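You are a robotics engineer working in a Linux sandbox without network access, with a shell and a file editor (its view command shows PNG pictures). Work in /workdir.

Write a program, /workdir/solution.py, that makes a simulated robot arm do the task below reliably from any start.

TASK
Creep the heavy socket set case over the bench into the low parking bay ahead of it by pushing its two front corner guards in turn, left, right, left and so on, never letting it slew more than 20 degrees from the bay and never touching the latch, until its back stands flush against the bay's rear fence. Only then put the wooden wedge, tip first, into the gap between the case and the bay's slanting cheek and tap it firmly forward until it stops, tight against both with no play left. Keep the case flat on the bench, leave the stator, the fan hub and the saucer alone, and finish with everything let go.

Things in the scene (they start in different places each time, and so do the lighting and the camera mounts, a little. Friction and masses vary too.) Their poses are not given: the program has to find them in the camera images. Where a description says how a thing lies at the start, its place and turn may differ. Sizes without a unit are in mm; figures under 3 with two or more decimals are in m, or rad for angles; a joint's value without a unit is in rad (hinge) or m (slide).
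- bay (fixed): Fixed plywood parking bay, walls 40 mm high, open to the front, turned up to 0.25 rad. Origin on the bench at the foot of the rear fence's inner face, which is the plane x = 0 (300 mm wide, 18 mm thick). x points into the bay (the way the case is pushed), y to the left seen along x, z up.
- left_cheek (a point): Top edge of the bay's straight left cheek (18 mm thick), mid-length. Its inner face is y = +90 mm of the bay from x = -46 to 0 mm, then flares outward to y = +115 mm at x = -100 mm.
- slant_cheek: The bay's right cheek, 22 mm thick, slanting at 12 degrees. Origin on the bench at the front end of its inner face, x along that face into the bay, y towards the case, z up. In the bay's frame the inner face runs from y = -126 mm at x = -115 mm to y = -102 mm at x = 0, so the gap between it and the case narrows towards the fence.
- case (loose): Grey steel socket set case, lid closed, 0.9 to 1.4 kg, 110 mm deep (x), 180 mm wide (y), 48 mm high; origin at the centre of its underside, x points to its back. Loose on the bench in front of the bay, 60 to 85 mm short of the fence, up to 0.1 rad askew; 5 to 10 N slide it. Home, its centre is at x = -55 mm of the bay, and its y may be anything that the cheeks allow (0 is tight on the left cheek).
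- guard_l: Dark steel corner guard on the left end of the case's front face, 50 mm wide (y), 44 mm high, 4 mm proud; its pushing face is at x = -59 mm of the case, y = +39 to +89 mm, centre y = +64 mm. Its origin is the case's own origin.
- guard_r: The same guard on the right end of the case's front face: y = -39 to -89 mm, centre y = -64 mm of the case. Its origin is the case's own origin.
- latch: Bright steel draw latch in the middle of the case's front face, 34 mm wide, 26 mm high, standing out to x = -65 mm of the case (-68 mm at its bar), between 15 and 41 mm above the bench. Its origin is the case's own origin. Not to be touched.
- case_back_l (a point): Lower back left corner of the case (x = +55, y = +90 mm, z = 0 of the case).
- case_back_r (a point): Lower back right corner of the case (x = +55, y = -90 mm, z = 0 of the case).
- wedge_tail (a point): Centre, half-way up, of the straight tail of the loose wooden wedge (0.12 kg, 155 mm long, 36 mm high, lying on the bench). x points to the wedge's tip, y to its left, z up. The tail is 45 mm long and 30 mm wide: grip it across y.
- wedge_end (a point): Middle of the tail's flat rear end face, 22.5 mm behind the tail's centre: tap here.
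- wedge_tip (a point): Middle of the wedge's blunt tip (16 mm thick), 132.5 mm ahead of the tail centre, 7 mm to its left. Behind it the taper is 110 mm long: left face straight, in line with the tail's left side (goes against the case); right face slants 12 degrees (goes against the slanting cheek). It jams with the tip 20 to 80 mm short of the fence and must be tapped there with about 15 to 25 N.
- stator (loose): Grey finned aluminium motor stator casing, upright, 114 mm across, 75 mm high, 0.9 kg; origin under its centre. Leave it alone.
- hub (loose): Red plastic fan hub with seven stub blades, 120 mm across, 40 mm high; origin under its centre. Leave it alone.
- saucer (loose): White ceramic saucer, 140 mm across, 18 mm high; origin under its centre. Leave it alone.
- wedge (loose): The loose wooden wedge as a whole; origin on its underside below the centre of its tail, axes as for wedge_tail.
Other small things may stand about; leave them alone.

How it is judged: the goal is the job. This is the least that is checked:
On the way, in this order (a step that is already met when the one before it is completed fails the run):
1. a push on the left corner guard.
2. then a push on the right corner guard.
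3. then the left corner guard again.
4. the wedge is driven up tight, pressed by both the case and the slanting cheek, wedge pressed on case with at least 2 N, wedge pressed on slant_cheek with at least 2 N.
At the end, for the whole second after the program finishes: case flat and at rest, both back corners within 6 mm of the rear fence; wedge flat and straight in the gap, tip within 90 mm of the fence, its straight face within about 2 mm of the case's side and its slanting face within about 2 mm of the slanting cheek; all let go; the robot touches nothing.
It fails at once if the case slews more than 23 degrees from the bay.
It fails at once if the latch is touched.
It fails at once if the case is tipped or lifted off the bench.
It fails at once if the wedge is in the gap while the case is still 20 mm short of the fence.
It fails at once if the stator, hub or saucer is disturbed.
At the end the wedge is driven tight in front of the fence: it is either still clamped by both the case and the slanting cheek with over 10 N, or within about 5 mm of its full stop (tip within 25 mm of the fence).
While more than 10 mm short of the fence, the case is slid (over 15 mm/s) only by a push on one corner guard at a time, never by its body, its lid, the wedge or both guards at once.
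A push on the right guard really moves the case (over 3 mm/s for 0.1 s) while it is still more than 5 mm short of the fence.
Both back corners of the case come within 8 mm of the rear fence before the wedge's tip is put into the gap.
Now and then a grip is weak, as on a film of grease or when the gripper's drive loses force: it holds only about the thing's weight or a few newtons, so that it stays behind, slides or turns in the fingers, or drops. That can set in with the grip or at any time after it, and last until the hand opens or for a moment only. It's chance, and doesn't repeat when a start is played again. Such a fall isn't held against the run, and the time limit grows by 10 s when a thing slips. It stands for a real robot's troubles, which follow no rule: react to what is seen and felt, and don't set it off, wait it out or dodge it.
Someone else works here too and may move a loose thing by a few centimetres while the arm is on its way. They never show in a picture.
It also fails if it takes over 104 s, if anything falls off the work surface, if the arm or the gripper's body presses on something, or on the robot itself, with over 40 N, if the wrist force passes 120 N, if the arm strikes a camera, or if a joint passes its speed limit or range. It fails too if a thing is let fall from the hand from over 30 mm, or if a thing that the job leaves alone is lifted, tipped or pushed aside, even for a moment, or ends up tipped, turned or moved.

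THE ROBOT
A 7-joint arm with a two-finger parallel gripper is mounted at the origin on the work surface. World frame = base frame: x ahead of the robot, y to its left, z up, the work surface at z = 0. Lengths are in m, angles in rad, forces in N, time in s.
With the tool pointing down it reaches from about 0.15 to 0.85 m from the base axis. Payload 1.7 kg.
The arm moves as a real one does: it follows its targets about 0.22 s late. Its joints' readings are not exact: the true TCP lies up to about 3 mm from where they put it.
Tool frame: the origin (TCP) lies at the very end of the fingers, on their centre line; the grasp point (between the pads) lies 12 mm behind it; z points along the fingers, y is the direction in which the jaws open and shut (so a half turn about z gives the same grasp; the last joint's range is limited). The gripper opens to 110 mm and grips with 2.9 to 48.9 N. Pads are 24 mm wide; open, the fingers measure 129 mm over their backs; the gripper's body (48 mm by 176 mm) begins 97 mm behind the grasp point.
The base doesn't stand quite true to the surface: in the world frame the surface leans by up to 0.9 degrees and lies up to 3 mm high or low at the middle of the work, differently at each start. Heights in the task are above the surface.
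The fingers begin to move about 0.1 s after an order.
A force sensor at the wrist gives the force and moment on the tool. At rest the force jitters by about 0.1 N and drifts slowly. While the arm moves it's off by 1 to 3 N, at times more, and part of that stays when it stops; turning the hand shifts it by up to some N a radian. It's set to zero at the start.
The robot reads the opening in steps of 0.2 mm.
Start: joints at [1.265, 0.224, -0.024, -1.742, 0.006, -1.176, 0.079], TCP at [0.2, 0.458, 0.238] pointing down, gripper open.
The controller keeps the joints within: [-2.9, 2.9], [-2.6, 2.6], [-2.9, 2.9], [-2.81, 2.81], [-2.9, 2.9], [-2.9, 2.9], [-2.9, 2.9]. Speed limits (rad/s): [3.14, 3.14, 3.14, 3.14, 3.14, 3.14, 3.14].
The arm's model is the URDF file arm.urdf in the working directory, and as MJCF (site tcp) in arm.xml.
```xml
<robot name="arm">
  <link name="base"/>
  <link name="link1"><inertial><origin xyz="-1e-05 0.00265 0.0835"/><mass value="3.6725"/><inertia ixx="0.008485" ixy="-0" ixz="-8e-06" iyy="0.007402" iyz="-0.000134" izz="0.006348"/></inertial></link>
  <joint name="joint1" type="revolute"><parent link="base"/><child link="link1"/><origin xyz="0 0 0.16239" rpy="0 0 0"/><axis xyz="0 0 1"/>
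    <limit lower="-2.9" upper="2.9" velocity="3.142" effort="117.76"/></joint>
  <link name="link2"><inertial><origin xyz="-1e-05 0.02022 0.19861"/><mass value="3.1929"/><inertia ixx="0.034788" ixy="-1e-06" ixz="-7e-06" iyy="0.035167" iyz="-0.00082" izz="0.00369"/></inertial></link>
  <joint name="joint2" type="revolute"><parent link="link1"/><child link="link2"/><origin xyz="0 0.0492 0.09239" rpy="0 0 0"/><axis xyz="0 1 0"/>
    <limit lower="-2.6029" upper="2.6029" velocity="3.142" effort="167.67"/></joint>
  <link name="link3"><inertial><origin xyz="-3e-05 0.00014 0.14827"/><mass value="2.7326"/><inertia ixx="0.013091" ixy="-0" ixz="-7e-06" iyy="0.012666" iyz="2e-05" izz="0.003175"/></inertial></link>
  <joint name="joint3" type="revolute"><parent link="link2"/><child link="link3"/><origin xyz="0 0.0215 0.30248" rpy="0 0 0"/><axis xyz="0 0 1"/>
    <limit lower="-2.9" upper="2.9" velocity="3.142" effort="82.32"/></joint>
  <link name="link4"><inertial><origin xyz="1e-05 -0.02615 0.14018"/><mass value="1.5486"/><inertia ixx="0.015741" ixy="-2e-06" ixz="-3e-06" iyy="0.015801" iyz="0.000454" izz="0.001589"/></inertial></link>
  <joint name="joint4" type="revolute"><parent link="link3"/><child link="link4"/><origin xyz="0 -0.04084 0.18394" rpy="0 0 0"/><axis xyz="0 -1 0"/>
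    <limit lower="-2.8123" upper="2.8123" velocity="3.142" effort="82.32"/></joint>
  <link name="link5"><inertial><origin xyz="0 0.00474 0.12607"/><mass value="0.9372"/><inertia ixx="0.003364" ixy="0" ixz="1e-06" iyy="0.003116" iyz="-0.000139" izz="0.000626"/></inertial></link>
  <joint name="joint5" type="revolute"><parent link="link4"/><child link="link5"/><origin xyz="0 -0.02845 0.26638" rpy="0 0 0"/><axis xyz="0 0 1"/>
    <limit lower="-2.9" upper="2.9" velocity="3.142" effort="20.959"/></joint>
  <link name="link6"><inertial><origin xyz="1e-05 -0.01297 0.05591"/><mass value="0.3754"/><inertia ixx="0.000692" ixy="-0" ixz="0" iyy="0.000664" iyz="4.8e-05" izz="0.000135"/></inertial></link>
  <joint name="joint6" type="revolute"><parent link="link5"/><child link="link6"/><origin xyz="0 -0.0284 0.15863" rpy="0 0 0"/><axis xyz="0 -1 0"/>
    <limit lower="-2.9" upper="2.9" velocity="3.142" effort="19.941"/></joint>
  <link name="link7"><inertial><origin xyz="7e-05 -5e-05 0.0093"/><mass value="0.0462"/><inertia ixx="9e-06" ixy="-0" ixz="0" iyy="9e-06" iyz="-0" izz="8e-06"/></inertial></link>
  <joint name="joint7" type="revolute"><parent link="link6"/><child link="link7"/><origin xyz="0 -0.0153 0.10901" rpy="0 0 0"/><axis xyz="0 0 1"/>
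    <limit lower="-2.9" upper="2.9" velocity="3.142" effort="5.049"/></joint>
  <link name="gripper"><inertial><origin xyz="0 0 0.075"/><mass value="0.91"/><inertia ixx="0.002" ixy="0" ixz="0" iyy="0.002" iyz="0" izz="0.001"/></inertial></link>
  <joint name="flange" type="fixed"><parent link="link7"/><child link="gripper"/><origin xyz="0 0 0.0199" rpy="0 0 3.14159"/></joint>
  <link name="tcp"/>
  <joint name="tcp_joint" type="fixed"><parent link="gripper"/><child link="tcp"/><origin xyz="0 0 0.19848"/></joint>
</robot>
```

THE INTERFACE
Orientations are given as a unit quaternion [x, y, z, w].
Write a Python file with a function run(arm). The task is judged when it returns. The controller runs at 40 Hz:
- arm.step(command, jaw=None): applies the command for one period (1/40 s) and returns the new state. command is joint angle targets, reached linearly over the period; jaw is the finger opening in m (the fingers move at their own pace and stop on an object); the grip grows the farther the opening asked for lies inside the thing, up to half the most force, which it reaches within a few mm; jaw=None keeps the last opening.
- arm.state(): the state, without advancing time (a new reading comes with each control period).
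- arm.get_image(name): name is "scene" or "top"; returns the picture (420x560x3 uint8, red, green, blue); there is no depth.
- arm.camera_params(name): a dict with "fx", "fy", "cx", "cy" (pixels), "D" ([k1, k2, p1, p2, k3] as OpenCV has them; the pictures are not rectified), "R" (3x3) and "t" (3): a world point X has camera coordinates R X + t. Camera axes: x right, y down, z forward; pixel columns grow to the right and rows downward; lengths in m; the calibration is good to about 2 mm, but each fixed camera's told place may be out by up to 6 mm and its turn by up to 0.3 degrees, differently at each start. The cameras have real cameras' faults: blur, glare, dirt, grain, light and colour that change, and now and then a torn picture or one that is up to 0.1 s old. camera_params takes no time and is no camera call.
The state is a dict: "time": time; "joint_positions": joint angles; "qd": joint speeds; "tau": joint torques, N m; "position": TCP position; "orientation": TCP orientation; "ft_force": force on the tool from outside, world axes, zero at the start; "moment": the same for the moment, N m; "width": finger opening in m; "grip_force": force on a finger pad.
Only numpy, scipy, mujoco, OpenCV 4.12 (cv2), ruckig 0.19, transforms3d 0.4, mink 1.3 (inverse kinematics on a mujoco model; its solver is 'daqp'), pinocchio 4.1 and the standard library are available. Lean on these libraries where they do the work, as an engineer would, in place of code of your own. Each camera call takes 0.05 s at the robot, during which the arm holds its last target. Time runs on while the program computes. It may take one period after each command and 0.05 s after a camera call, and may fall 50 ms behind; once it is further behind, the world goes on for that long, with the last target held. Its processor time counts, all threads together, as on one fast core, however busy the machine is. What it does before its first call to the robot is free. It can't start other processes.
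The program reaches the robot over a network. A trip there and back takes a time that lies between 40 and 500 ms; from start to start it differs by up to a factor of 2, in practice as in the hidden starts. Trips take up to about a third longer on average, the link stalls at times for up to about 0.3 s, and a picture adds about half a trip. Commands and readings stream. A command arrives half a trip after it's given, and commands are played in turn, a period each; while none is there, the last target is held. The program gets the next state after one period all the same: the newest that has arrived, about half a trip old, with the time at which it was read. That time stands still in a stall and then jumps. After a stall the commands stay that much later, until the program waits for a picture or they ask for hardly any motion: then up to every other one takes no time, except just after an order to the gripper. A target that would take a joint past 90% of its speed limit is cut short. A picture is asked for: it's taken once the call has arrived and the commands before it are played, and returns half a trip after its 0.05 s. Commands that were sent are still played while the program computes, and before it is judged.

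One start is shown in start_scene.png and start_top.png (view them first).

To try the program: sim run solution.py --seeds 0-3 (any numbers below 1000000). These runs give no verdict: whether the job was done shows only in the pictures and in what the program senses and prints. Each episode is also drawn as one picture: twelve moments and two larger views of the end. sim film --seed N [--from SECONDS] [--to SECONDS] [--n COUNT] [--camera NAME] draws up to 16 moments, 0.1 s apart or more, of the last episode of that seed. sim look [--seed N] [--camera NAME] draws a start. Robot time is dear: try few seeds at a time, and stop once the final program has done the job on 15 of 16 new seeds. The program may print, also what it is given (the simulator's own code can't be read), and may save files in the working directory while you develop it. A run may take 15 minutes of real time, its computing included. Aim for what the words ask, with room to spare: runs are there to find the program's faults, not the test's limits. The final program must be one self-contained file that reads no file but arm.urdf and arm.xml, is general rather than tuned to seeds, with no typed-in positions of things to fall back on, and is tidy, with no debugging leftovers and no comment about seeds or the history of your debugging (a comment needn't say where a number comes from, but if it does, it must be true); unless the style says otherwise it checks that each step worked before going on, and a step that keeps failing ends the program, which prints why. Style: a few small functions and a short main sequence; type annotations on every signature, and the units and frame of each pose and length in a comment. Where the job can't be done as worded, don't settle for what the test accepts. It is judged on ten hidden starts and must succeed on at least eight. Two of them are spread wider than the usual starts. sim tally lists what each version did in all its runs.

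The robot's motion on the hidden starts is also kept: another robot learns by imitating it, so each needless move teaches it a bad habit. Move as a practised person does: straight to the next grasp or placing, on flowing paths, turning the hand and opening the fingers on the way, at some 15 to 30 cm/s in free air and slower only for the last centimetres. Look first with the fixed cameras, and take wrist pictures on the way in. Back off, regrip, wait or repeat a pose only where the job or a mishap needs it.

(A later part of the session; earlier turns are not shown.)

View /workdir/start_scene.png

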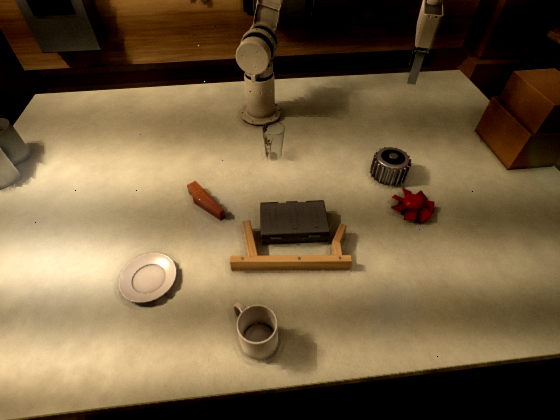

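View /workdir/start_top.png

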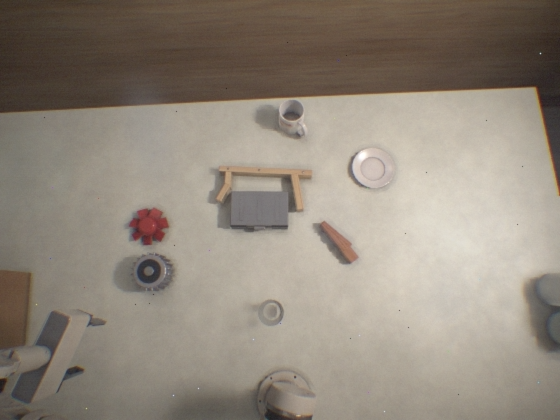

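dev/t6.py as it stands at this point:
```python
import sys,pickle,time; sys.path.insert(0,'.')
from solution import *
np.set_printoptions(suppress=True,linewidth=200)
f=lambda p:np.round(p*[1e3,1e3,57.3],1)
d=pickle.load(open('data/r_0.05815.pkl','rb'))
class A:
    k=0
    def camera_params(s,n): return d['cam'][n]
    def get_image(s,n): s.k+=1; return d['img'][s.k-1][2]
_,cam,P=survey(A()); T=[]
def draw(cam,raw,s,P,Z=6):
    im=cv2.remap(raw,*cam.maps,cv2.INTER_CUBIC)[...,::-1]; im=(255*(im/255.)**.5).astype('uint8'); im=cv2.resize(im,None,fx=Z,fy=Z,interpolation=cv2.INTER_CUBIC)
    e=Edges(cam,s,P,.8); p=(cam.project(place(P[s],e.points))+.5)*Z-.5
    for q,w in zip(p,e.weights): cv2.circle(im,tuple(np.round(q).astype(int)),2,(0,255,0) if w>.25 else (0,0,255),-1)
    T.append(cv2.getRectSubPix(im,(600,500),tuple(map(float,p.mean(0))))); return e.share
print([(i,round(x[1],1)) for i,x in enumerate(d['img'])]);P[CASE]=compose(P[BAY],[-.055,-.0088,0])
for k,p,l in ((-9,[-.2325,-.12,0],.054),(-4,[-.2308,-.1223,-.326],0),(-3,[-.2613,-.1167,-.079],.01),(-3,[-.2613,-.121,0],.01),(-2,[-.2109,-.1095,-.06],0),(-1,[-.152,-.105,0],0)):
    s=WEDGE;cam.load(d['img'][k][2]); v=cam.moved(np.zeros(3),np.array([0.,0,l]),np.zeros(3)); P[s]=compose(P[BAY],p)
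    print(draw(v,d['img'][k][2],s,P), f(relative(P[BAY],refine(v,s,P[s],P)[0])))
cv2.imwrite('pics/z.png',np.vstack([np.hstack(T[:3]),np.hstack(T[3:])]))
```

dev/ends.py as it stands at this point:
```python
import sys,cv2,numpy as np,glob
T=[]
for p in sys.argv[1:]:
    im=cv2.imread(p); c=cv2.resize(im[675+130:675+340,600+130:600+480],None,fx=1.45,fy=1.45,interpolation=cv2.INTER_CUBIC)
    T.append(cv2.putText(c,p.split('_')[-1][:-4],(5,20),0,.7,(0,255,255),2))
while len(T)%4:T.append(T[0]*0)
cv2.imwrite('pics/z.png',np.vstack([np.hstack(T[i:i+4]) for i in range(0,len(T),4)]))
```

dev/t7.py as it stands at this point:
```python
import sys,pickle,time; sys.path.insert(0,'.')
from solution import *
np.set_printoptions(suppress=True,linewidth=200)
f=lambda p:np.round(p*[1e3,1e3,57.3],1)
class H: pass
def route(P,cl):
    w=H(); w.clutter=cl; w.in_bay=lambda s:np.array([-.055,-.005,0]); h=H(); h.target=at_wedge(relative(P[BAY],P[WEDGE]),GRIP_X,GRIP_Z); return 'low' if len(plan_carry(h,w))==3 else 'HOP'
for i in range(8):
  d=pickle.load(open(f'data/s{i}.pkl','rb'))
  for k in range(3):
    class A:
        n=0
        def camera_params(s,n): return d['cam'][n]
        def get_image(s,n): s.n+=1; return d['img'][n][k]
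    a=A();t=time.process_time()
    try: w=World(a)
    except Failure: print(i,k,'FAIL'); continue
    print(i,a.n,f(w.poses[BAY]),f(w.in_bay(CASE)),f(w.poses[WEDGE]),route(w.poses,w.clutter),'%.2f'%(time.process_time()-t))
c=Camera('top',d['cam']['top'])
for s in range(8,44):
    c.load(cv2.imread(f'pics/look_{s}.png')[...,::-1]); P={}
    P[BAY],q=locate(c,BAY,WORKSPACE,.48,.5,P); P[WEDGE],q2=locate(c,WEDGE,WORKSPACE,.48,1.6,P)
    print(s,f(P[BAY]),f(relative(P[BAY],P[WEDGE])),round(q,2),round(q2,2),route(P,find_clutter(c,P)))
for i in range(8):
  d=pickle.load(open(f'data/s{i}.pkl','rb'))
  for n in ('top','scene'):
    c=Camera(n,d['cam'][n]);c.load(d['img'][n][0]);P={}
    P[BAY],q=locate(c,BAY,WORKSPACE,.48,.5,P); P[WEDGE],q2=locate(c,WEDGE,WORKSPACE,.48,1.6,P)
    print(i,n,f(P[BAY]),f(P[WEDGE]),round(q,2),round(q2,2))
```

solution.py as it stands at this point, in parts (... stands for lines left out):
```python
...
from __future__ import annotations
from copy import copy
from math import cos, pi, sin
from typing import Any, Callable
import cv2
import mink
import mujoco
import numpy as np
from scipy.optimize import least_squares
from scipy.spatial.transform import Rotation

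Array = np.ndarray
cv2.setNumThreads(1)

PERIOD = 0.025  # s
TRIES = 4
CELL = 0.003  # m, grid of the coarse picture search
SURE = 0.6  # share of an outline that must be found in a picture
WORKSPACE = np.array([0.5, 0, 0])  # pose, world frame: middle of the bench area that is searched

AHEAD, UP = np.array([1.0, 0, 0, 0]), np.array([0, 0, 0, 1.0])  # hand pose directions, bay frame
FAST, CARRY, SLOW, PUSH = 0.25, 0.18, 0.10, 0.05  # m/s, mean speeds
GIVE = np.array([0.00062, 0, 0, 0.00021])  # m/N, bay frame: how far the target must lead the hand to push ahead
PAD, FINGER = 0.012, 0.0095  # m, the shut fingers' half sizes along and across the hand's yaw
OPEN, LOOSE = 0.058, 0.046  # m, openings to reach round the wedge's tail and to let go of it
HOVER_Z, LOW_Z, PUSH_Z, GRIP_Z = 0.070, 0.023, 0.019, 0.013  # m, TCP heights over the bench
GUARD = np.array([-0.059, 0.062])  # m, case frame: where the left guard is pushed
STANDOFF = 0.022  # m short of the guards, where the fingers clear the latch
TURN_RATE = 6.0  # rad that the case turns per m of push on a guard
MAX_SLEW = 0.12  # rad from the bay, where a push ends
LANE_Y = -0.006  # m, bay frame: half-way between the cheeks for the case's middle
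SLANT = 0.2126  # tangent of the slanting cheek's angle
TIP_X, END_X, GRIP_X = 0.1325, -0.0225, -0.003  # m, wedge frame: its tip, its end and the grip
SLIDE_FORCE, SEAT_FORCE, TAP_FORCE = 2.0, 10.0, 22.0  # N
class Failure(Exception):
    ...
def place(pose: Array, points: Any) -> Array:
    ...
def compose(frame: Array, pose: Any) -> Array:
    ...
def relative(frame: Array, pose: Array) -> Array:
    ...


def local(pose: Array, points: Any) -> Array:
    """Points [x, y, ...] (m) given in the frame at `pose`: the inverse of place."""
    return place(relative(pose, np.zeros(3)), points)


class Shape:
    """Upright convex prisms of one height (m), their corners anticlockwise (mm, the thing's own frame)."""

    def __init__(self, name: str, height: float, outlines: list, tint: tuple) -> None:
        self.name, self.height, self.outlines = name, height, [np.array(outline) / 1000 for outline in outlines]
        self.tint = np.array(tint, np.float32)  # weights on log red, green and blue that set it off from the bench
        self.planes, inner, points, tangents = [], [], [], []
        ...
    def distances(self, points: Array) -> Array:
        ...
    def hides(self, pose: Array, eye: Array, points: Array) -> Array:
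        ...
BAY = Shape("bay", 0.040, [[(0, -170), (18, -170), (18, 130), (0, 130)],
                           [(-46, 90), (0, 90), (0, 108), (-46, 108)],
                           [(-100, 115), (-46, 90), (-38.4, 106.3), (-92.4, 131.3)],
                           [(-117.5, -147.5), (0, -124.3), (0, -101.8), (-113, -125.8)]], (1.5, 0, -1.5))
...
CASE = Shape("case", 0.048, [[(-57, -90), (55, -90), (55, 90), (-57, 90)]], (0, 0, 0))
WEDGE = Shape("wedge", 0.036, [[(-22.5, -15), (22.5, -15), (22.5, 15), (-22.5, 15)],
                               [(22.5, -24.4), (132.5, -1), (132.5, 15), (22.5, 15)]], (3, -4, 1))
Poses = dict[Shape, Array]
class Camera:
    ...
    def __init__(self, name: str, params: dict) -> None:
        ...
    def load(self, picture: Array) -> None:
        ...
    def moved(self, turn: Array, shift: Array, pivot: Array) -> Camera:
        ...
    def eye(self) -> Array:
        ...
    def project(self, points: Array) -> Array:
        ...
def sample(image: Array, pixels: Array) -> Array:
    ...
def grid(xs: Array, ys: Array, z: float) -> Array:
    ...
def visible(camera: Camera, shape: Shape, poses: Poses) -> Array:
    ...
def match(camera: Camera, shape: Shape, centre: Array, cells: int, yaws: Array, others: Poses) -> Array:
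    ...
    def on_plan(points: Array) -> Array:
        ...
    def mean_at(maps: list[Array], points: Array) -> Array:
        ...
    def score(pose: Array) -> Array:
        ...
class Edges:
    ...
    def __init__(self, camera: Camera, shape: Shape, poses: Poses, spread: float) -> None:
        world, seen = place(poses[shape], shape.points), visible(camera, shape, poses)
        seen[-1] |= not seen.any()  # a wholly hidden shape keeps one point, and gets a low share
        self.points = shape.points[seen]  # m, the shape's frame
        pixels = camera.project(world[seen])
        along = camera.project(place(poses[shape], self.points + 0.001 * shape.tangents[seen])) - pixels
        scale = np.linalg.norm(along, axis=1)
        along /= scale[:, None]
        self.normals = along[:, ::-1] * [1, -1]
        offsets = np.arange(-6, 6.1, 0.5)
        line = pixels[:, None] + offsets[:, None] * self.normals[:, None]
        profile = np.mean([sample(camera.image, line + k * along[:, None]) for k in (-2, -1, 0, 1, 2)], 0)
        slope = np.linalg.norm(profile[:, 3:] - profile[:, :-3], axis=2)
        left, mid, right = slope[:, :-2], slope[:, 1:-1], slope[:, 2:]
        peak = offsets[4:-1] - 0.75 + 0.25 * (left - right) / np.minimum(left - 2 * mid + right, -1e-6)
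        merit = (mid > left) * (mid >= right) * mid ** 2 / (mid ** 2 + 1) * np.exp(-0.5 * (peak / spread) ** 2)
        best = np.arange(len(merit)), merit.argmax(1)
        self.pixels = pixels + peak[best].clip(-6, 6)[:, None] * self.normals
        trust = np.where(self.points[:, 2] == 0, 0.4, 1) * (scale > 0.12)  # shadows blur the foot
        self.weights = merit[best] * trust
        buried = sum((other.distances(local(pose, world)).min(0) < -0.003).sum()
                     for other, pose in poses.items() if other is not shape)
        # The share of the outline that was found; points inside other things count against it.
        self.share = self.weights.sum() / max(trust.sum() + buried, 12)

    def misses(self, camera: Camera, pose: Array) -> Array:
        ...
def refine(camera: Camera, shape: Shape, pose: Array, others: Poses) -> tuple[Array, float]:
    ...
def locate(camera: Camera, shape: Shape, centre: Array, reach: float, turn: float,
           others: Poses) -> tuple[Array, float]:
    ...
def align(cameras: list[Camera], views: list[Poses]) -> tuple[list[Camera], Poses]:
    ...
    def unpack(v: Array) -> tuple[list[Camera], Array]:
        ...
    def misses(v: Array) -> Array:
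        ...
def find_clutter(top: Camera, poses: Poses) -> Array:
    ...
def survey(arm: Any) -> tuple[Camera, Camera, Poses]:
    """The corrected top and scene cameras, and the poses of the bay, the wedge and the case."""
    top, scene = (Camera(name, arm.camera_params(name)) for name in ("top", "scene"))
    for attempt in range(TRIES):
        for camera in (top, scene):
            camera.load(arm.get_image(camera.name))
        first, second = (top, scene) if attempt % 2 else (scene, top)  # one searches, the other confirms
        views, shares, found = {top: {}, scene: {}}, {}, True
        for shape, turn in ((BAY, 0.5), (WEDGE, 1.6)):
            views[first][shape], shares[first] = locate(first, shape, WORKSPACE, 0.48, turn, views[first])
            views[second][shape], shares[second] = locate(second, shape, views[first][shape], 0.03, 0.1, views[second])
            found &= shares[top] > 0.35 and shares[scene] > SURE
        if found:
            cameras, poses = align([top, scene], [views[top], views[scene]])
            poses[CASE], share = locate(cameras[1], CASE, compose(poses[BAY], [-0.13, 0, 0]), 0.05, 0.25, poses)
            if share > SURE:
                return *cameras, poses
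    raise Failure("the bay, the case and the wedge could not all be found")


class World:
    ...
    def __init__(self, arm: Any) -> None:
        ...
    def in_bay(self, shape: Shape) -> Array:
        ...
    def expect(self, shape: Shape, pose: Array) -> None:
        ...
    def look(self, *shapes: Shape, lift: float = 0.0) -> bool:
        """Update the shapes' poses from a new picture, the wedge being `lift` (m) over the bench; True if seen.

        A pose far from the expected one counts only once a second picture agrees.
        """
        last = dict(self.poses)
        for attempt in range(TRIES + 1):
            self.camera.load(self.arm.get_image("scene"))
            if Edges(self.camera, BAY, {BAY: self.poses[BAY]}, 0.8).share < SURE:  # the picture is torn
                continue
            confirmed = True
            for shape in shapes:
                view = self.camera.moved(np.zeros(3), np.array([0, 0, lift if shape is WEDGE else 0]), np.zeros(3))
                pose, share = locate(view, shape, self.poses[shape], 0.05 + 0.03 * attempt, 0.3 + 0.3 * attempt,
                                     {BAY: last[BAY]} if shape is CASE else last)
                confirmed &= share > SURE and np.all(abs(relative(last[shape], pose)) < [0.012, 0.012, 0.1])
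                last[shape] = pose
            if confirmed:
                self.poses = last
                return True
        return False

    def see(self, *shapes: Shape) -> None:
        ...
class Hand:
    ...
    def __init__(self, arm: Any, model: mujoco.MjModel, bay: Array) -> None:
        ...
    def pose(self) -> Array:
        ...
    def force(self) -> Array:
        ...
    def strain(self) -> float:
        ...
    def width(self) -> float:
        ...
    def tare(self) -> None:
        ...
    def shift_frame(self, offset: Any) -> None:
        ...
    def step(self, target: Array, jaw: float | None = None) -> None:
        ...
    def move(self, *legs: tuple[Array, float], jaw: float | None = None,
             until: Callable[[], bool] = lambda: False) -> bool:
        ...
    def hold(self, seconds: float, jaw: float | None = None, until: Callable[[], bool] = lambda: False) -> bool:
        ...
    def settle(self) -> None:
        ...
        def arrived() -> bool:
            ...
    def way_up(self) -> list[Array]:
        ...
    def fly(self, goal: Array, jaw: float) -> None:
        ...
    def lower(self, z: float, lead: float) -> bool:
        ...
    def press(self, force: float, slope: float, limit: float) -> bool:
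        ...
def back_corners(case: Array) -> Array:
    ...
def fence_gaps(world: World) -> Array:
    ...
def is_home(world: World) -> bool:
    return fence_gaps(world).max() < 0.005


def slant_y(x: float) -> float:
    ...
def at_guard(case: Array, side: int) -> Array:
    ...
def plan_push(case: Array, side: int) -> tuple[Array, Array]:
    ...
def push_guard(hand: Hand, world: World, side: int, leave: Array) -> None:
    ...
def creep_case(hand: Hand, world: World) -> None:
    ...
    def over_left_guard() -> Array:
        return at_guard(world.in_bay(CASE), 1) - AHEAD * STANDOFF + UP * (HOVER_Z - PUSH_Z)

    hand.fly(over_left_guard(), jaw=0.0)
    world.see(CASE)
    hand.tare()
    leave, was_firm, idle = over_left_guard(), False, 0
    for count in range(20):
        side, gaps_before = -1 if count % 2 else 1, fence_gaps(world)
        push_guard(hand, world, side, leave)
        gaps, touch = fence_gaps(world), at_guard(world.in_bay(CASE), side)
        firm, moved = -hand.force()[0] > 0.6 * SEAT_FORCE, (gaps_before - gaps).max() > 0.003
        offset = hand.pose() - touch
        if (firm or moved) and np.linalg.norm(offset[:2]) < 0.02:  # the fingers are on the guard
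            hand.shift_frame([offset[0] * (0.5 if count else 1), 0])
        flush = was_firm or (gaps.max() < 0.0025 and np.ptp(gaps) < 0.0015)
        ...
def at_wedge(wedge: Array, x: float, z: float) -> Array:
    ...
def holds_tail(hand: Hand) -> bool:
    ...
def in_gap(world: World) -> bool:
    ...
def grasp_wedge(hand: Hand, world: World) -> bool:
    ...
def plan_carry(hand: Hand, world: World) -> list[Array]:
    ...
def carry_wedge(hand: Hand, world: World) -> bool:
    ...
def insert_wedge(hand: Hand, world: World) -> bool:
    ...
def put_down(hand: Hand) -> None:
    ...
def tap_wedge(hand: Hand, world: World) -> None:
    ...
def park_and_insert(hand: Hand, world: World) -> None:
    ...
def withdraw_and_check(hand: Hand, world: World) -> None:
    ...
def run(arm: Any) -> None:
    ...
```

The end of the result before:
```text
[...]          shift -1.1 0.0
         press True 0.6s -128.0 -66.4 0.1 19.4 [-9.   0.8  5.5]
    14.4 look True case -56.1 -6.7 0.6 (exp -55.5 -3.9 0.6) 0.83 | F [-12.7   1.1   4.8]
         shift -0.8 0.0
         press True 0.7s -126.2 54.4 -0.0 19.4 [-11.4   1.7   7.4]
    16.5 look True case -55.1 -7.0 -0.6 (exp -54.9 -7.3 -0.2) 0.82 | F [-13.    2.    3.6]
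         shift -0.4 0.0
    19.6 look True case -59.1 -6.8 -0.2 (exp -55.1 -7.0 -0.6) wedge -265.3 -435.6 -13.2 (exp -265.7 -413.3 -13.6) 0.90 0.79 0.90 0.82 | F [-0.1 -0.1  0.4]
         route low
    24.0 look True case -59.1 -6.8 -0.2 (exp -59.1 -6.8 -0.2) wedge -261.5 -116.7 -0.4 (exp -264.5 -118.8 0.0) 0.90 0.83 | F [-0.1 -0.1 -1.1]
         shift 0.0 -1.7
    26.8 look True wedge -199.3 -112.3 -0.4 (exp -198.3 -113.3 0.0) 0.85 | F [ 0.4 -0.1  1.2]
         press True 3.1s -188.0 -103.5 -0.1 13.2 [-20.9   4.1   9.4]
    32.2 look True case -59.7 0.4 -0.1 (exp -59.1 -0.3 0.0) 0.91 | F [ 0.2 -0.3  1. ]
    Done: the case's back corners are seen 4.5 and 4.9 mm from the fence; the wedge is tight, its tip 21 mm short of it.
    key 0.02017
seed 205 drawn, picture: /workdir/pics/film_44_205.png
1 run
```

```bash
cd /workdir; cat > dev/t6.py <<'E'
import sys,pickle,time; sys.path.insert(0,'.')
from solution import *
np.set_printoptions(suppress=True,linewidth=200)
f=lambda p:np.round(p*[1e3,1e3,57.3],1)
T=[]
def draw(cam,raw,s,P,Z=7):
    im=cv2.remap(raw,*cam.maps,cv2.INTER_CUBIC)[...,::-1]; im=(255*(im/255.)**.7).astype('uint8'); im=cv2.resize(im,None,fx=Z,fy=Z,interpolation=cv2.INTER_CUBIC)
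    e=Edges(cam,s,P,.8); p=(cam.project(place(P[s],e.points))+.5)*Z-.5
    for q,w in zip(p,e.weights): cv2.circle(im,tuple(np.round(q).astype(int)),2,(0,255,0) if w>.25 else (0,0,255),-1)
    T.append(cv2.getRectSubPix(im,(660,560),tuple(map(float,p.mean(0))))); return e.share
for key,L in (('0.00105',((4,[-.1324,-.0057,-.02]),(8,[-.0805,-.0112,-.131]),(-1,[-.0545,.0016,0]))),('0.02017',((9,[-.0551,-.007,-.01]),(10,[-.0591,-.0068,0]),(10,[-.0551,-.0068,0])))):
  d=pickle.load(open(f'data/r_{key}.pkl','rb'))
  class A:
    k=0
    def camera_params(s,n): return d['cam'][n]
    def get_image(s,n): s.k+=1; return d['img'][s.k-1][2]
  _,cam,P=survey(A());print([(i,round(x[1],1)) for i,x in enumerate(d['img'])])
  for k,p in L:
    s=CASE;cam.load(d['img'][k][2]); P[s]=compose(P[BAY],p)
    print(draw(cam,d['img'][k][2],s,P), f(relative(P[BAY],refine(cam,s,P[s],P)[0])))
cv2.imwrite('pics/z.png',np.vstack([np.hstack(T[:3]),np.hstack(T[3:])]))
E
python dev/t6.py
```

View /workdir/pics/z.png

```text
[(0, 0.2), (1, 0.5), (2, 1.4), (3, 1.7), (4, 5.0), (5, 6.6), (6, 8.7), (7, 10.6), (8, 10.9), (9, 11.2), (10, 11.5), (11, 13.5), (12, 15.8), (13, 18.1), (14, 19.7), (15, 20.1), (16, 23.9), (17, 27.3), (18, 32.0)]
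0.6545703904427177 [-132.4   -5.7   -1.1]
0.5772673658822384 [-80.8 -11.3  -7.3]
0.8317254575688402 [-54.5   1.6  -0.3]
[(0, 0.2), (1, 0.5), (2, 3.4), (3, 4.7), (4, 6.8), (5, 8.7), (6, 10.5), (7, 12.2), (8, 14.3), (9, 16.5), (10, 19.1), (11, 19.5), (12, 23.8), (13, 26.8), (14, 32.2)]
0.8203838878949647 [-55.1  -7.   -0.6]
0.8865540469387635 [-59.1  -6.8  -0.2]
0.8279460915183288 [-55.6  -7.1  -0.2]
```

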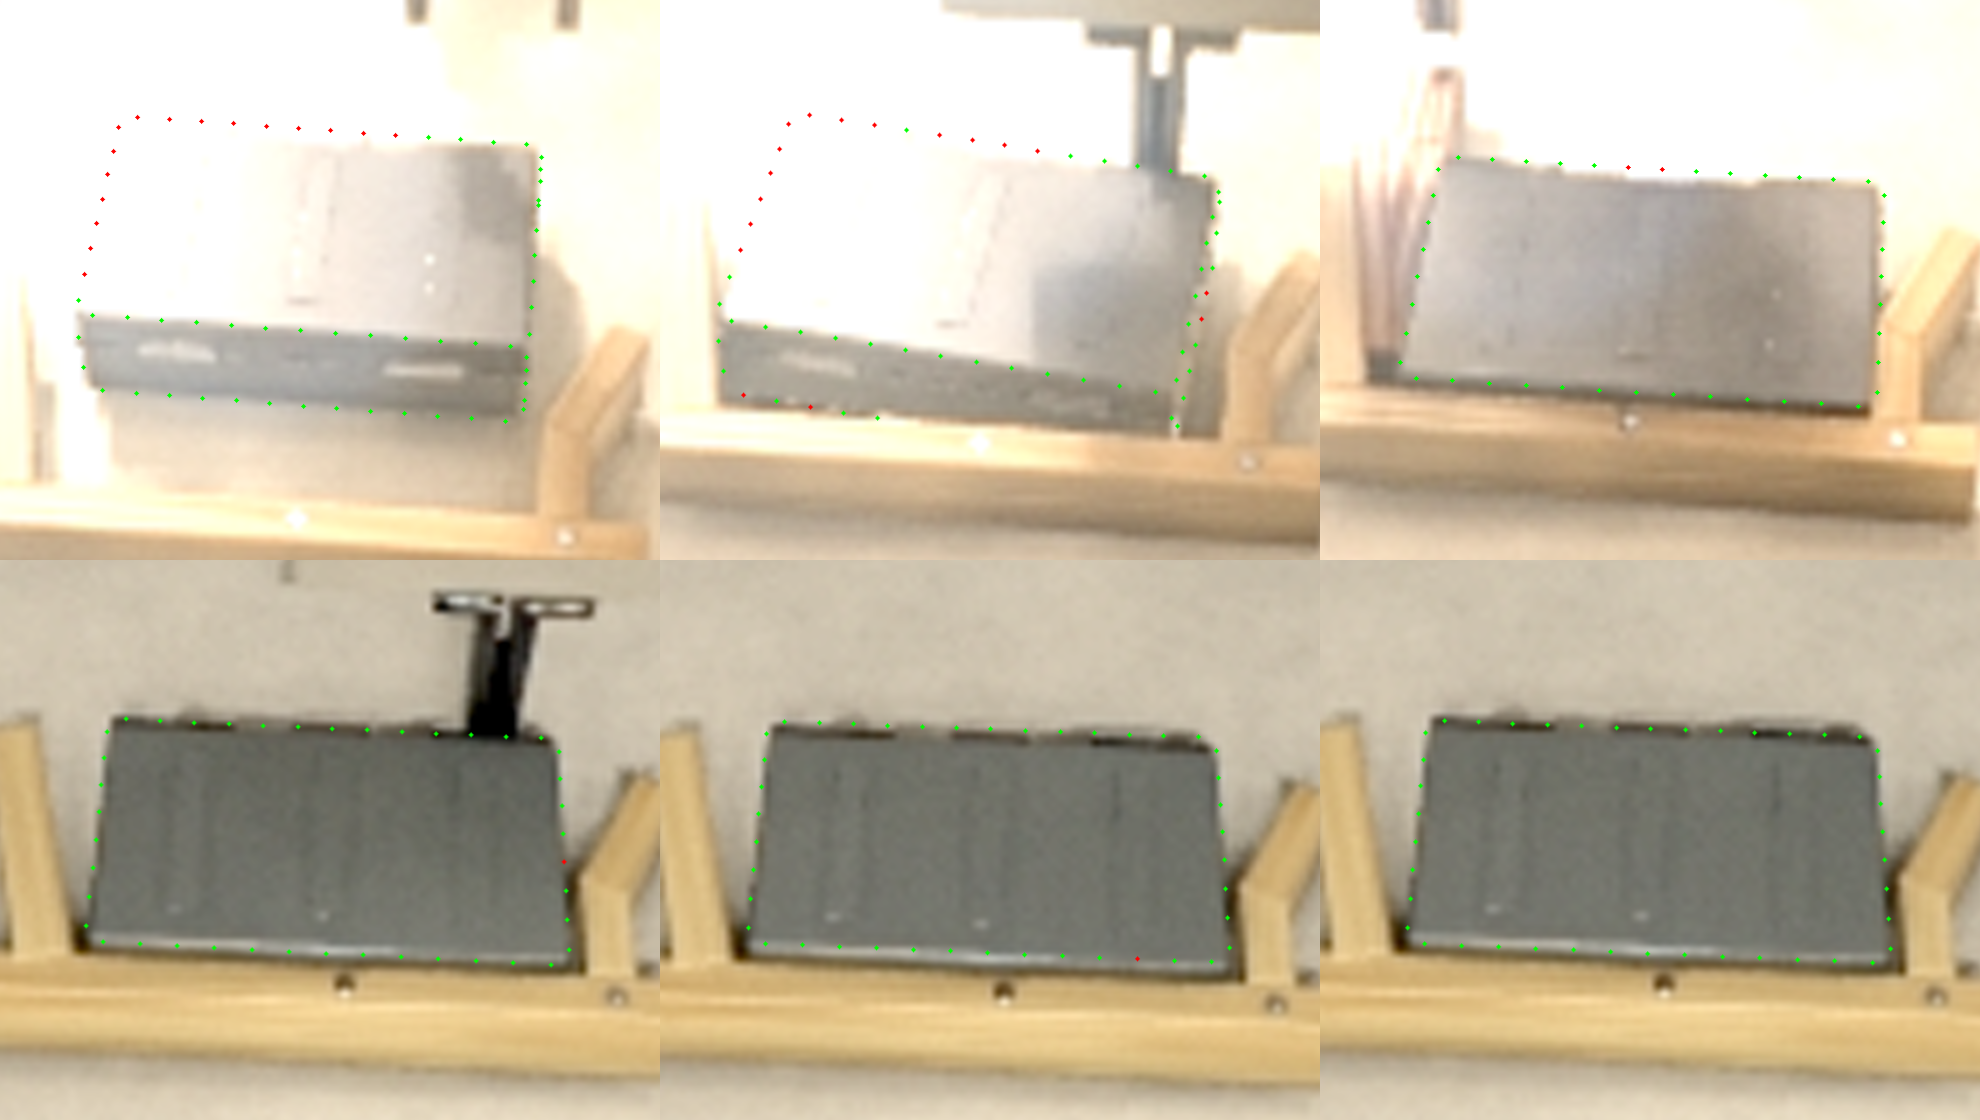

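```bash
cd /workdir; python - <<'E'
s=open('solution.py').read()
def rep(a,b):
    global s
    assert s.count(a)==1,a
    s=s.replace(a,b)
rep("SURE = 0.6  # share of an outline that must be found in a picture","SURE, LIKELY = 0.6, 0.45  # shares of an outline to be found in a picture: anywhere, and where it is expected")
rep('''        # The share of the outline that was found; points inside other things count against it.
        self.share = self.weights.sum() / max(trust.sum() + buried, 12)
''','''        glare = sample(camera.colour, line[:, 8:17:4]).min((1, 2)) > 250
        excused = min((trust - self.weights)[glare].sum(), 0.3 * trust.sum())
        # The share of the outline that was found: glare excuses a part, points inside other things count against it.
        self.share = self.weights.sum() / max(trust.sum() - excused + buried, 12)
''')
rep("found &= shares[top] > 0.35 and shares[scene] > SURE","found &= min(shares.values()) > 0.35 and sum(shares.values()) > 2 * SURE")
rep('''            if share > SURE:
                return *cameras''','''            if share > (SURE if attempt == 0 else LIKELY):
                return *cameras''')
rep("0.8).share < SURE:  # the picture is torn","0.8).share < LIKELY:  # the picture is torn")
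rep('''                confirmed &= share > SURE and np.all(abs(relative(last[shape], pose)) < [0.012, 0.012, 0.1])
''','''                confirmed &= near(pose, last[shape]) and share > (LIKELY if near(pose, self.poses[shape]) else SURE)
''')
rep('''class Shape:''','''def near(pose: Array, other: Array) -> bool:
    """Whether two poses of one frame agree within 12 mm and 0.1 rad."""
    return bool(np.all(abs(relative(other, pose)) < [0.012, 0.012, 0.1]))


class Shape:''')
rep('''    return fence_gaps(world).max() < 0.005''','''    """Whether the case is seen at the fence, allowing for highlights on the lid that shift its edges by a few mm."""
    return fence_gaps(world).max() < 0.007''')
rep("flush = was_firm or (gaps.max() < 0.0025 and np.ptp(gaps) < 0.0015)","flush = np.ptp(gaps) < 0.004 if was_firm else (gaps.max() < 0.0025 and np.ptp(gaps) < 0.0015)")
open('solution.py','w').write(s)
E
awk 'length>120' solution.py; python dev/t6.py | grep -v '^\[(' ; OMP_NUM_THREADS=1 python dev/t7.py | head -24 | cut -c1-100; sim run solution.py --seeds 300-307 | grep -v drawn
```

```text
0.8621514749109325 [-132.4   -5.7   -1.1]
0.7397367249102946 [-80.8 -11.3  -7.3]
0.8317254575688402 [-54.5   1.6  -0.3]
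0.8203838878949647 [-55.1  -7.   -0.6]
0.8865540469387635 [-59.1  -6.8  -0.2]
0.8279460915183288 [-55.6  -7.1  -0.2]
0 2 [644.1 -76.7 -14. ] [-121.8   -5.9    2.6] [ 420.5 -285.8  -15.9] low 0.95
0 2 [644.1 -76.7 -14. ] [-121.6   -5.7    2.6] [ 420.8 -285.9  -16. ] low 1.24
0 2 [644.1 -76.7 -14. ] [-121.9   -5.7    2.8] [ 420.7 -285.8  -15.9] low 0.86
1 2 [583.6 230.1  12.9] [-133.5  -10.    -0.9] [ 326.2 -289.5   13.3] HOP 1.00
1 2 [583.6 230.1  12.9] [-133.5   -9.9   -0.9] [ 326.2 -289.4   13.3] HOP 1.33
1 2 [583.6 230.1  12.9] [-133.6  -10.    -1.1] [ 326.1 -289.5   13.4] HOP 0.92
2 2 [597.1   9.3 -11.6] [-124.8   -6.5   -4.3] [ 454.6 -355.9  -13.4] HOP 1.91
2 2 [597.3   9.4 -11.6] [-124.7   -6.5   -4.4] [ 454.7 -355.6  -13.5] HOP 1.01
2 4 [597.3   9.3 -11.6] [-124.7   -6.5   -4.3] [ 454.8 -356.3  -13.3] HOP 2.99
3 2 [702.2  57.5   2.4] [-136.   -10.5   -3.9] [ 508.5 -286.9   19.4] low 0.88
3 2 [702.2  57.4   2.4] [-136.   -12.2   -3.9] [ 509.  -287.    19.5] low 1.00
3 2 [702.2  57.5   2.4] [-136.   -12.3   -3.9] [ 509.  -286.8   19.4] low 0.89
4 2 [647.2 -19.8 -12. ] [-126.3   -8.6   -3.9] [ 472.2 -275.3   -2.9] HOP 1.05
4 2 [647.1 -19.8 -12. ] [-126.4   -8.6   -3.9] [ 472.1 -275.3   -2.9] HOP 2.44
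4 2 [647.1 -19.8 -12. ] [-126.3   -8.5   -3.9] [ 472.3 -275.2   -2.9] HOP 0.90
5 2 [653.9 161.8  -6.1] [-139.1  -11.9   -5.3] [ 444.7 -234.    16.8] low 1.12
5 2 [654.  161.8  -6.1] [-139.3  -11.8   -5.2] [ 444.6 -233.8   16.6] low 0.90
5 2 [654.  161.7  -6.1] [-139.3  -12.    -5.3] [ 444.7 -234.    16.8] low 0.96
6 2 [652.9  41.9  -3.5] [-117.    -9.3   -1.8] [ 408.3 -224.1   24.3] low 1.94
6 2 [652.9  42.   -3.5] [-117.3   -9.3   -1.8] [ 408.  -224.2   24.3] low 0.90
6 2 [653.   42.   -3.4] [-117.    -9.2   -1.8] [ 408.1 -224.1   24.3] low 0.70
7 2 [595.1 208.3  -7.7] [-131.7   -6.3    3.7] [ 445.  -307.1   -6.6] low 1.33
7 2 [595.2 208.2  -7.7] [-131.7   -6.2    3.8] [ 445.  -307.    -6.8] low 0.72
7 2 [595.1 208.2  -7.7] [-131.8   -6.4    3.7] [ 444.9 -307.1   -6.7] low 0.64
seed 300: ran (33.56 s, 1.4 s of it while the program computed)
  peaks (forces smoothed over 0.04 s; joint_speed as a share of its limit): {'wrist_N': 25.1, 'joint_speed': 0.35}; upsets: ['wedge was moved 15 mm at 19.8 s']
  printed:
    Done: the case's back corners are seen 1.9 and 1.4 mm from the fence; the wedge is tight, its tip 19 mm short of it.
seed 301: ran (28.29 s, 0.68 s of it while the program computed)
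  peaks (forces smoothed over 0.04 s; joint_speed as a share of its limit): {'wrist_N': 27.9, 'joint_speed': 0.33}; upsets: ['wedge was moved 23 mm at 5.7 s']
  printed:
    Done: the case's back corners are seen 0.8 and 1.3 mm from the fence; the wedge is tight, its tip 22 mm short of it.
seed 302: ran (28.97 s, 1.08 s of it while the program computed)
  peaks (forces smoothed over 0.04 s; joint_speed as a share of its limit): {'wrist_N': 35.93, 'joint_speed': 0.53}; upsets: ['wedge was moved 35 mm at 15.2 s']
  printed:
    Done: the case's back corners are seen 2.2 and 0.5 mm from the fence; the wedge is tight, its tip 21 mm short of it.
seed 303: ran (27.84 s, 0.82 s of it while the program computed)
  peaks (forces smoothed over 0.04 s; joint_speed as a share of its limit): {'wrist_N': 22.67, 'joint_speed': 0.36}
  printed:
    Done: the case's back corners are seen 1.2 and 1.0 mm from the fence; the wedge is tight, its tip 20 mm short of it.
seed 304: ran (26.99 s, 0.49 s of it while the program computed)
  peaks (forces smoothed over 0.04 s; joint_speed as a share of its limit): {'wrist_N': 24.07, 'joint_speed': 0.32}
  printed:
    Done: the case's back corners are seen 0.7 and 1.3 mm from the fence; the wedge is tight, its tip 21 mm short of it.
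seed 305: ran (31.13 s, 0.57 s of it while the program computed)
  peaks (forces smoothed over 0.04 s; joint_speed as a share of its limit): {'wrist_N': 30.22, 'joint_speed': 0.3}; upsets: ['wedge was moved 32 mm at 16.9 s']
  printed:
    Done: the case's back corners are seen 0.7 and 1.1 mm from the fence; the wedge is tight, its tip 21 mm short of it.
seed 306: ran (29.23 s, 2.38 s of it while the program computed)
  peaks (forces smoothed over 0.04 s; joint_speed as a share of its limit): {'wrist_N': 24.67, 'joint_speed': 0.35}; upsets: ['wedge was moved 31 mm at 5.0 s']
  printed:
    Done: the case's back corners are seen 0.3 and 0.4 mm from the fence; the wedge is tight, its tip 21 mm short of it.
seed 307: ran (30.72 s, 0.92 s of it while the program computed)
  peaks (forces smoothed over 0.04 s; joint_speed as a share of its limit): {'wrist_N': 25.62, 'joint_speed': 0.39}
  printed:
    Done: the case's back corners are seen 1.1 and 2.0 mm from the fence; the wedge is tight, its tip 21 mm short of it.
8 run
```

```bash
cd /workdir; sed -i 's/w.in_bay=lambda s:np.array(\[-.055,-.005,0\])/w.in_bay=lambda s:np.array([-.055,-.005,0]) if s is CASE else relative(P[BAY],P[WEDGE])/' dev/t7.py; OMP_NUM_THREADS=1 python dev/t7.py | grep HOP | cut -d' ' -f1 | uniq | tr '\n' ' '; echo; sim run solution.py --seeds 308-315 | grep -v drawn; python dev/ends.py $(ls pics/film_*_3[01]?.png)
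```

View /workdir/pics/z.png

```text
1 2 7 10 13 14 31 40 
seed 308: ran (32.56 s, 1.27 s of it while the program computed)
  peaks (forces smoothed over 0.04 s; joint_speed as a share of its limit): {'wrist_N': 29.14, 'joint_speed': 0.31}; upsets: ['wedge was moved 21 mm at 17.7 s']
  printed:
    Done: the case's back corners are seen 0.0 and -0.5 mm from the fence; the wedge is tight, its tip 20 mm short of it.
seed 309: ran (30.04 s, 0.94 s of it while the program computed)
  peaks (forces smoothed over 0.04 s; joint_speed as a share of its limit): {'wrist_N': 20.99, 'joint_speed': 0.34}
  printed:
    Done: the case's back corners are seen 2.3 and 2.0 mm from the fence; the wedge is tight, its tip 22 mm short of it.
seed 310: ran (28.78 s, 1.16 s of it while the program computed)
  peaks (forces smoothed over 0.04 s; joint_speed as a share of its limit): {'wrist_N': 31.28, 'joint_speed': 0.32}
  printed:
    Done: the case's back corners are seen 1.4 and 1.5 mm from the fence; the wedge is tight, its tip 21 mm short of it.
seed 311: ran (32.93 s, 0.73 s of it while the program computed)
  peaks (forces smoothed over 0.04 s; joint_speed as a share of its limit): {'wrist_N': 28.85, 'joint_speed': 0.44}
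  printed:
    Done: the case's back corners are seen 0.5 and 1.2 mm from the fence; the wedge is tight, its tip 20 mm short of it.
seed 312: ran (28.96 s, 0.7 s of it while the program computed)
  peaks (forces smoothed over 0.04 s; joint_speed as a share of its limit): {'wrist_N': 24.58, 'joint_speed': 0.41}; upsets: ['wedge was moved 31 mm at 15.4 s']
  printed:
    Done: the case's back corners are seen 1.0 and 1.1 mm from the fence; the wedge is tight, its tip 22 mm short of it.
seed 313: ran (28.9 s, 0.62 s of it while the program computed)
  peaks (forces smoothed over 0.04 s; joint_speed as a share of its limit): {'wrist_N': 29.53, 'joint_speed': 0.32}; upsets: ['wedge was moved 16 mm at 15.2 s']
  printed:
    Done: the case's back corners are seen 0.4 and 2.3 mm from the fence; the wedge is tight, its tip 21 mm short of it.
seed 314: ran (31.81 s, 0.96 s of it while the program computed)
  peaks (forces smoothed over 0.04 s; joint_speed as a share of its limit): {'wrist_N': 27.51, 'joint_speed': 0.33}; upsets: ['wedge was moved 18 mm at 18.0 s']
  printed:
    Done: the case's back corners are seen -0.1 and 0.0 mm from the fence; the wedge is tight, its tip 20 mm short of it.
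seed 315: ran (29.27 s, 0.97 s of it while the program computed)
  peaks (forces smoothed over 0.04 s; joint_speed as a share of its limit): {'wrist_N': 32.69, 'joint_speed': 0.34}
  printed:
    Done: the case's back corners are seen 0.9 and 1.7 mm from the fence; the wedge is tight, its tip 22 mm short of it.
8 run
```

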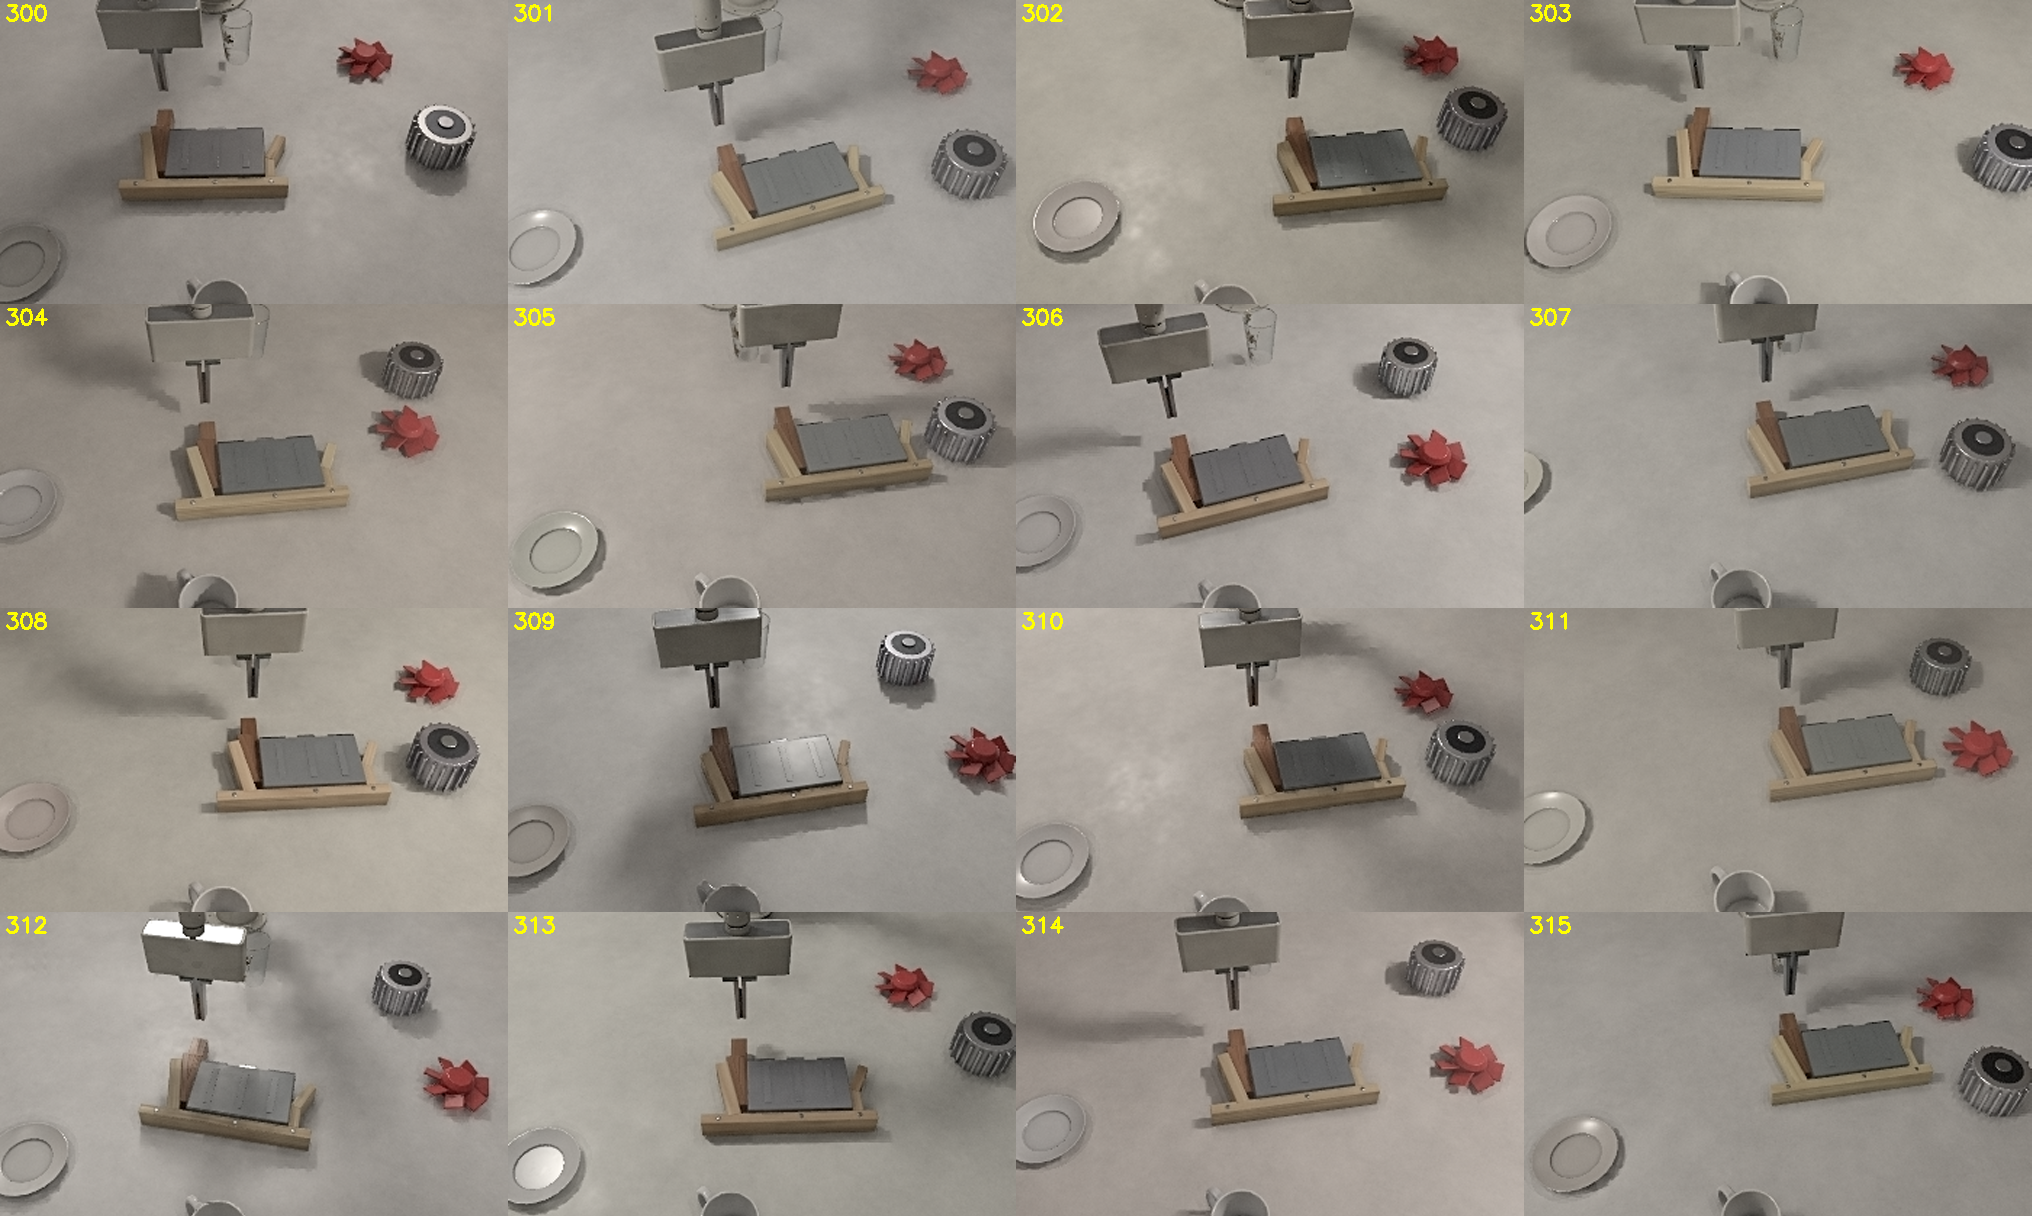

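```bash
cd /workdir; sim tally | tail -40; grep -n -i -E "seed|debug|DBG|open\(" solution.py; sed -n '/^def creep_case/,$p' solution.py | head -60
```

```text
version 1, dev/capture.py: 8 runs, on seeds 0-7; peak wrist force 0 N, highest fall 0 mm, largest shift of a thing to be left alone 0 mm
version 2, dev/trial.py: 1 runs, on seeds 0; peak wrist force 99 N, highest fall 0 mm, largest shift of a thing to be left alone 0 mm
version 3, dev/trial.py: 2 runs, on seeds 0-1; peak wrist force 38 N, highest fall 1 mm, largest shift of a thing to be left alone 0 mm
version 4, dev/trial.py: 4 runs, on seeds 7-10; peak wrist force 122 N, highest fall 2 mm, largest shift of a thing to be left alone 0 mm
version 5, dev/trial.py: 6 runs, on seeds 10-15; peak wrist force 38 N, highest fall 1 mm, largest shift of a thing to be left alone 0 mm
version 6, dev/trial_fault.py: 5 runs, on seeds 7,10-12,15; peak wrist force 34 N, highest fall 38 mm, largest shift of a thing to be left alone 0 mm
version 7, solution.py: 8 runs, on seeds 100-107; peak wrist force 32 N, highest fall 1 mm, largest shift of a thing to be left alone 0 mm
version 8, solution.py: 8 runs, on seeds 200-207; peak wrist force 33 N, highest fall 1 mm, largest shift of a thing to be left alone 0 mm
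version 9, dev/trial.py: 2 runs, on seeds 203,205; peak wrist force 30 N, highest fall 1 mm, largest shift of a thing to be left alone 0 mm
version 10, solution.py as it stands: 16 runs, on seeds 300-315; peak wrist force 36 N, highest fall 1 mm, largest shift of a thing to be left alone 0 mm
def creep_case(hand: Hand, world: World) -> None:
    """Push the guards in turn, left first, until both back corners stand against the fence."""
    def over_left_guard() -> Array:
        return at_guard(world.in_bay(CASE), 1) - AHEAD * STANDOFF + UP * (HOVER_Z - PUSH_Z)

    hand.fly(over_left_guard(), jaw=0.0)
    world.see(CASE)
    hand.tare()
    leave, was_firm, idle = over_left_guard(), False, 0
    for count in range(20):
        side, gaps_before = -1 if count % 2 else 1, fence_gaps(world)
        push_guard(hand, world, side, leave)
        gaps, touch = fence_gaps(world), at_guard(world.in_bay(CASE), side)
        firm, moved = -hand.force()[0] > 0.6 * SEAT_FORCE, (gaps_before - gaps).max() > 0.003
        offset = hand.pose() - touch
        if (firm or moved) and np.linalg.norm(offset[:2]) < 0.02:  # the fingers are on the guard
            hand.shift_frame([offset[0] * (0.5 if count else 1), 0])
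        flush = np.ptp(gaps) < 0.004 if was_firm else (gaps.max() < 0.0025 and np.ptp(gaps) < 0.0015)
        if count >= 2 and firm and flush and is_home(world):
            return
        idle = 0 if moved else idle + 1
        if idle > TRIES:
            break
        leave, was_firm = touch - AHEAD * STANDOFF, firm
    raise Failure("the case does not go home against the fence")


# ---------------------------------------------------------------- the wedge (bay frame)


def at_wedge(wedge: Array, x: float, z: float) -> Array:
    """The hand pose in line with the wedge at the pose `wedge`, `x` (m) ahead of its tail's centre and `z` (m) up."""
    return np.r_[compose(wedge, [x, 0, 0]), z]


def holds_tail(hand: Hand) -> bool:
    return abs(hand.width() - 0.030) < 0.005


def in_gap(world: World) -> bool:
    """Whether the wedge lies straight, its tip well in between the case and the slanting cheek."""
    wedge = world.in_bay(WEDGE)
    x, y = place(wedge, [TIP_X, 0.007])
    return x > -0.105 and slant_y(x) < y < world.in_bay(CASE)[1] - 0.090 and abs(wedge[2]) < 0.2


def grasp_wedge(hand: Hand, world: World) -> bool:
    """Take the wedge by its tail; True if the tail is between the fingers."""
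    hand.fly(at_wedge(world.in_bay(WEDGE), GRIP_X, HOVER_Z), jaw=OPEN)
    world.see(CASE, WEDGE)
    hand.tare()
    if not is_home(world):
        return False
    wedge = world.in_bay(WEDGE)
    hand.move((at_wedge(wedge, GRIP_X, HOVER_Z - 0.005), FAST), (at_wedge(wedge, GRIP_X, WEDGE.height - 0.010), SLOW))
    if not hand.lower(GRIP_Z, lead=0.013):
        return False
    hand.hold(1.5, jaw=0.0, until=lambda: hand.arm.state()["grip_force"] > 10 or hand.width() < 0.02)
    return holds_tail(hand)
```

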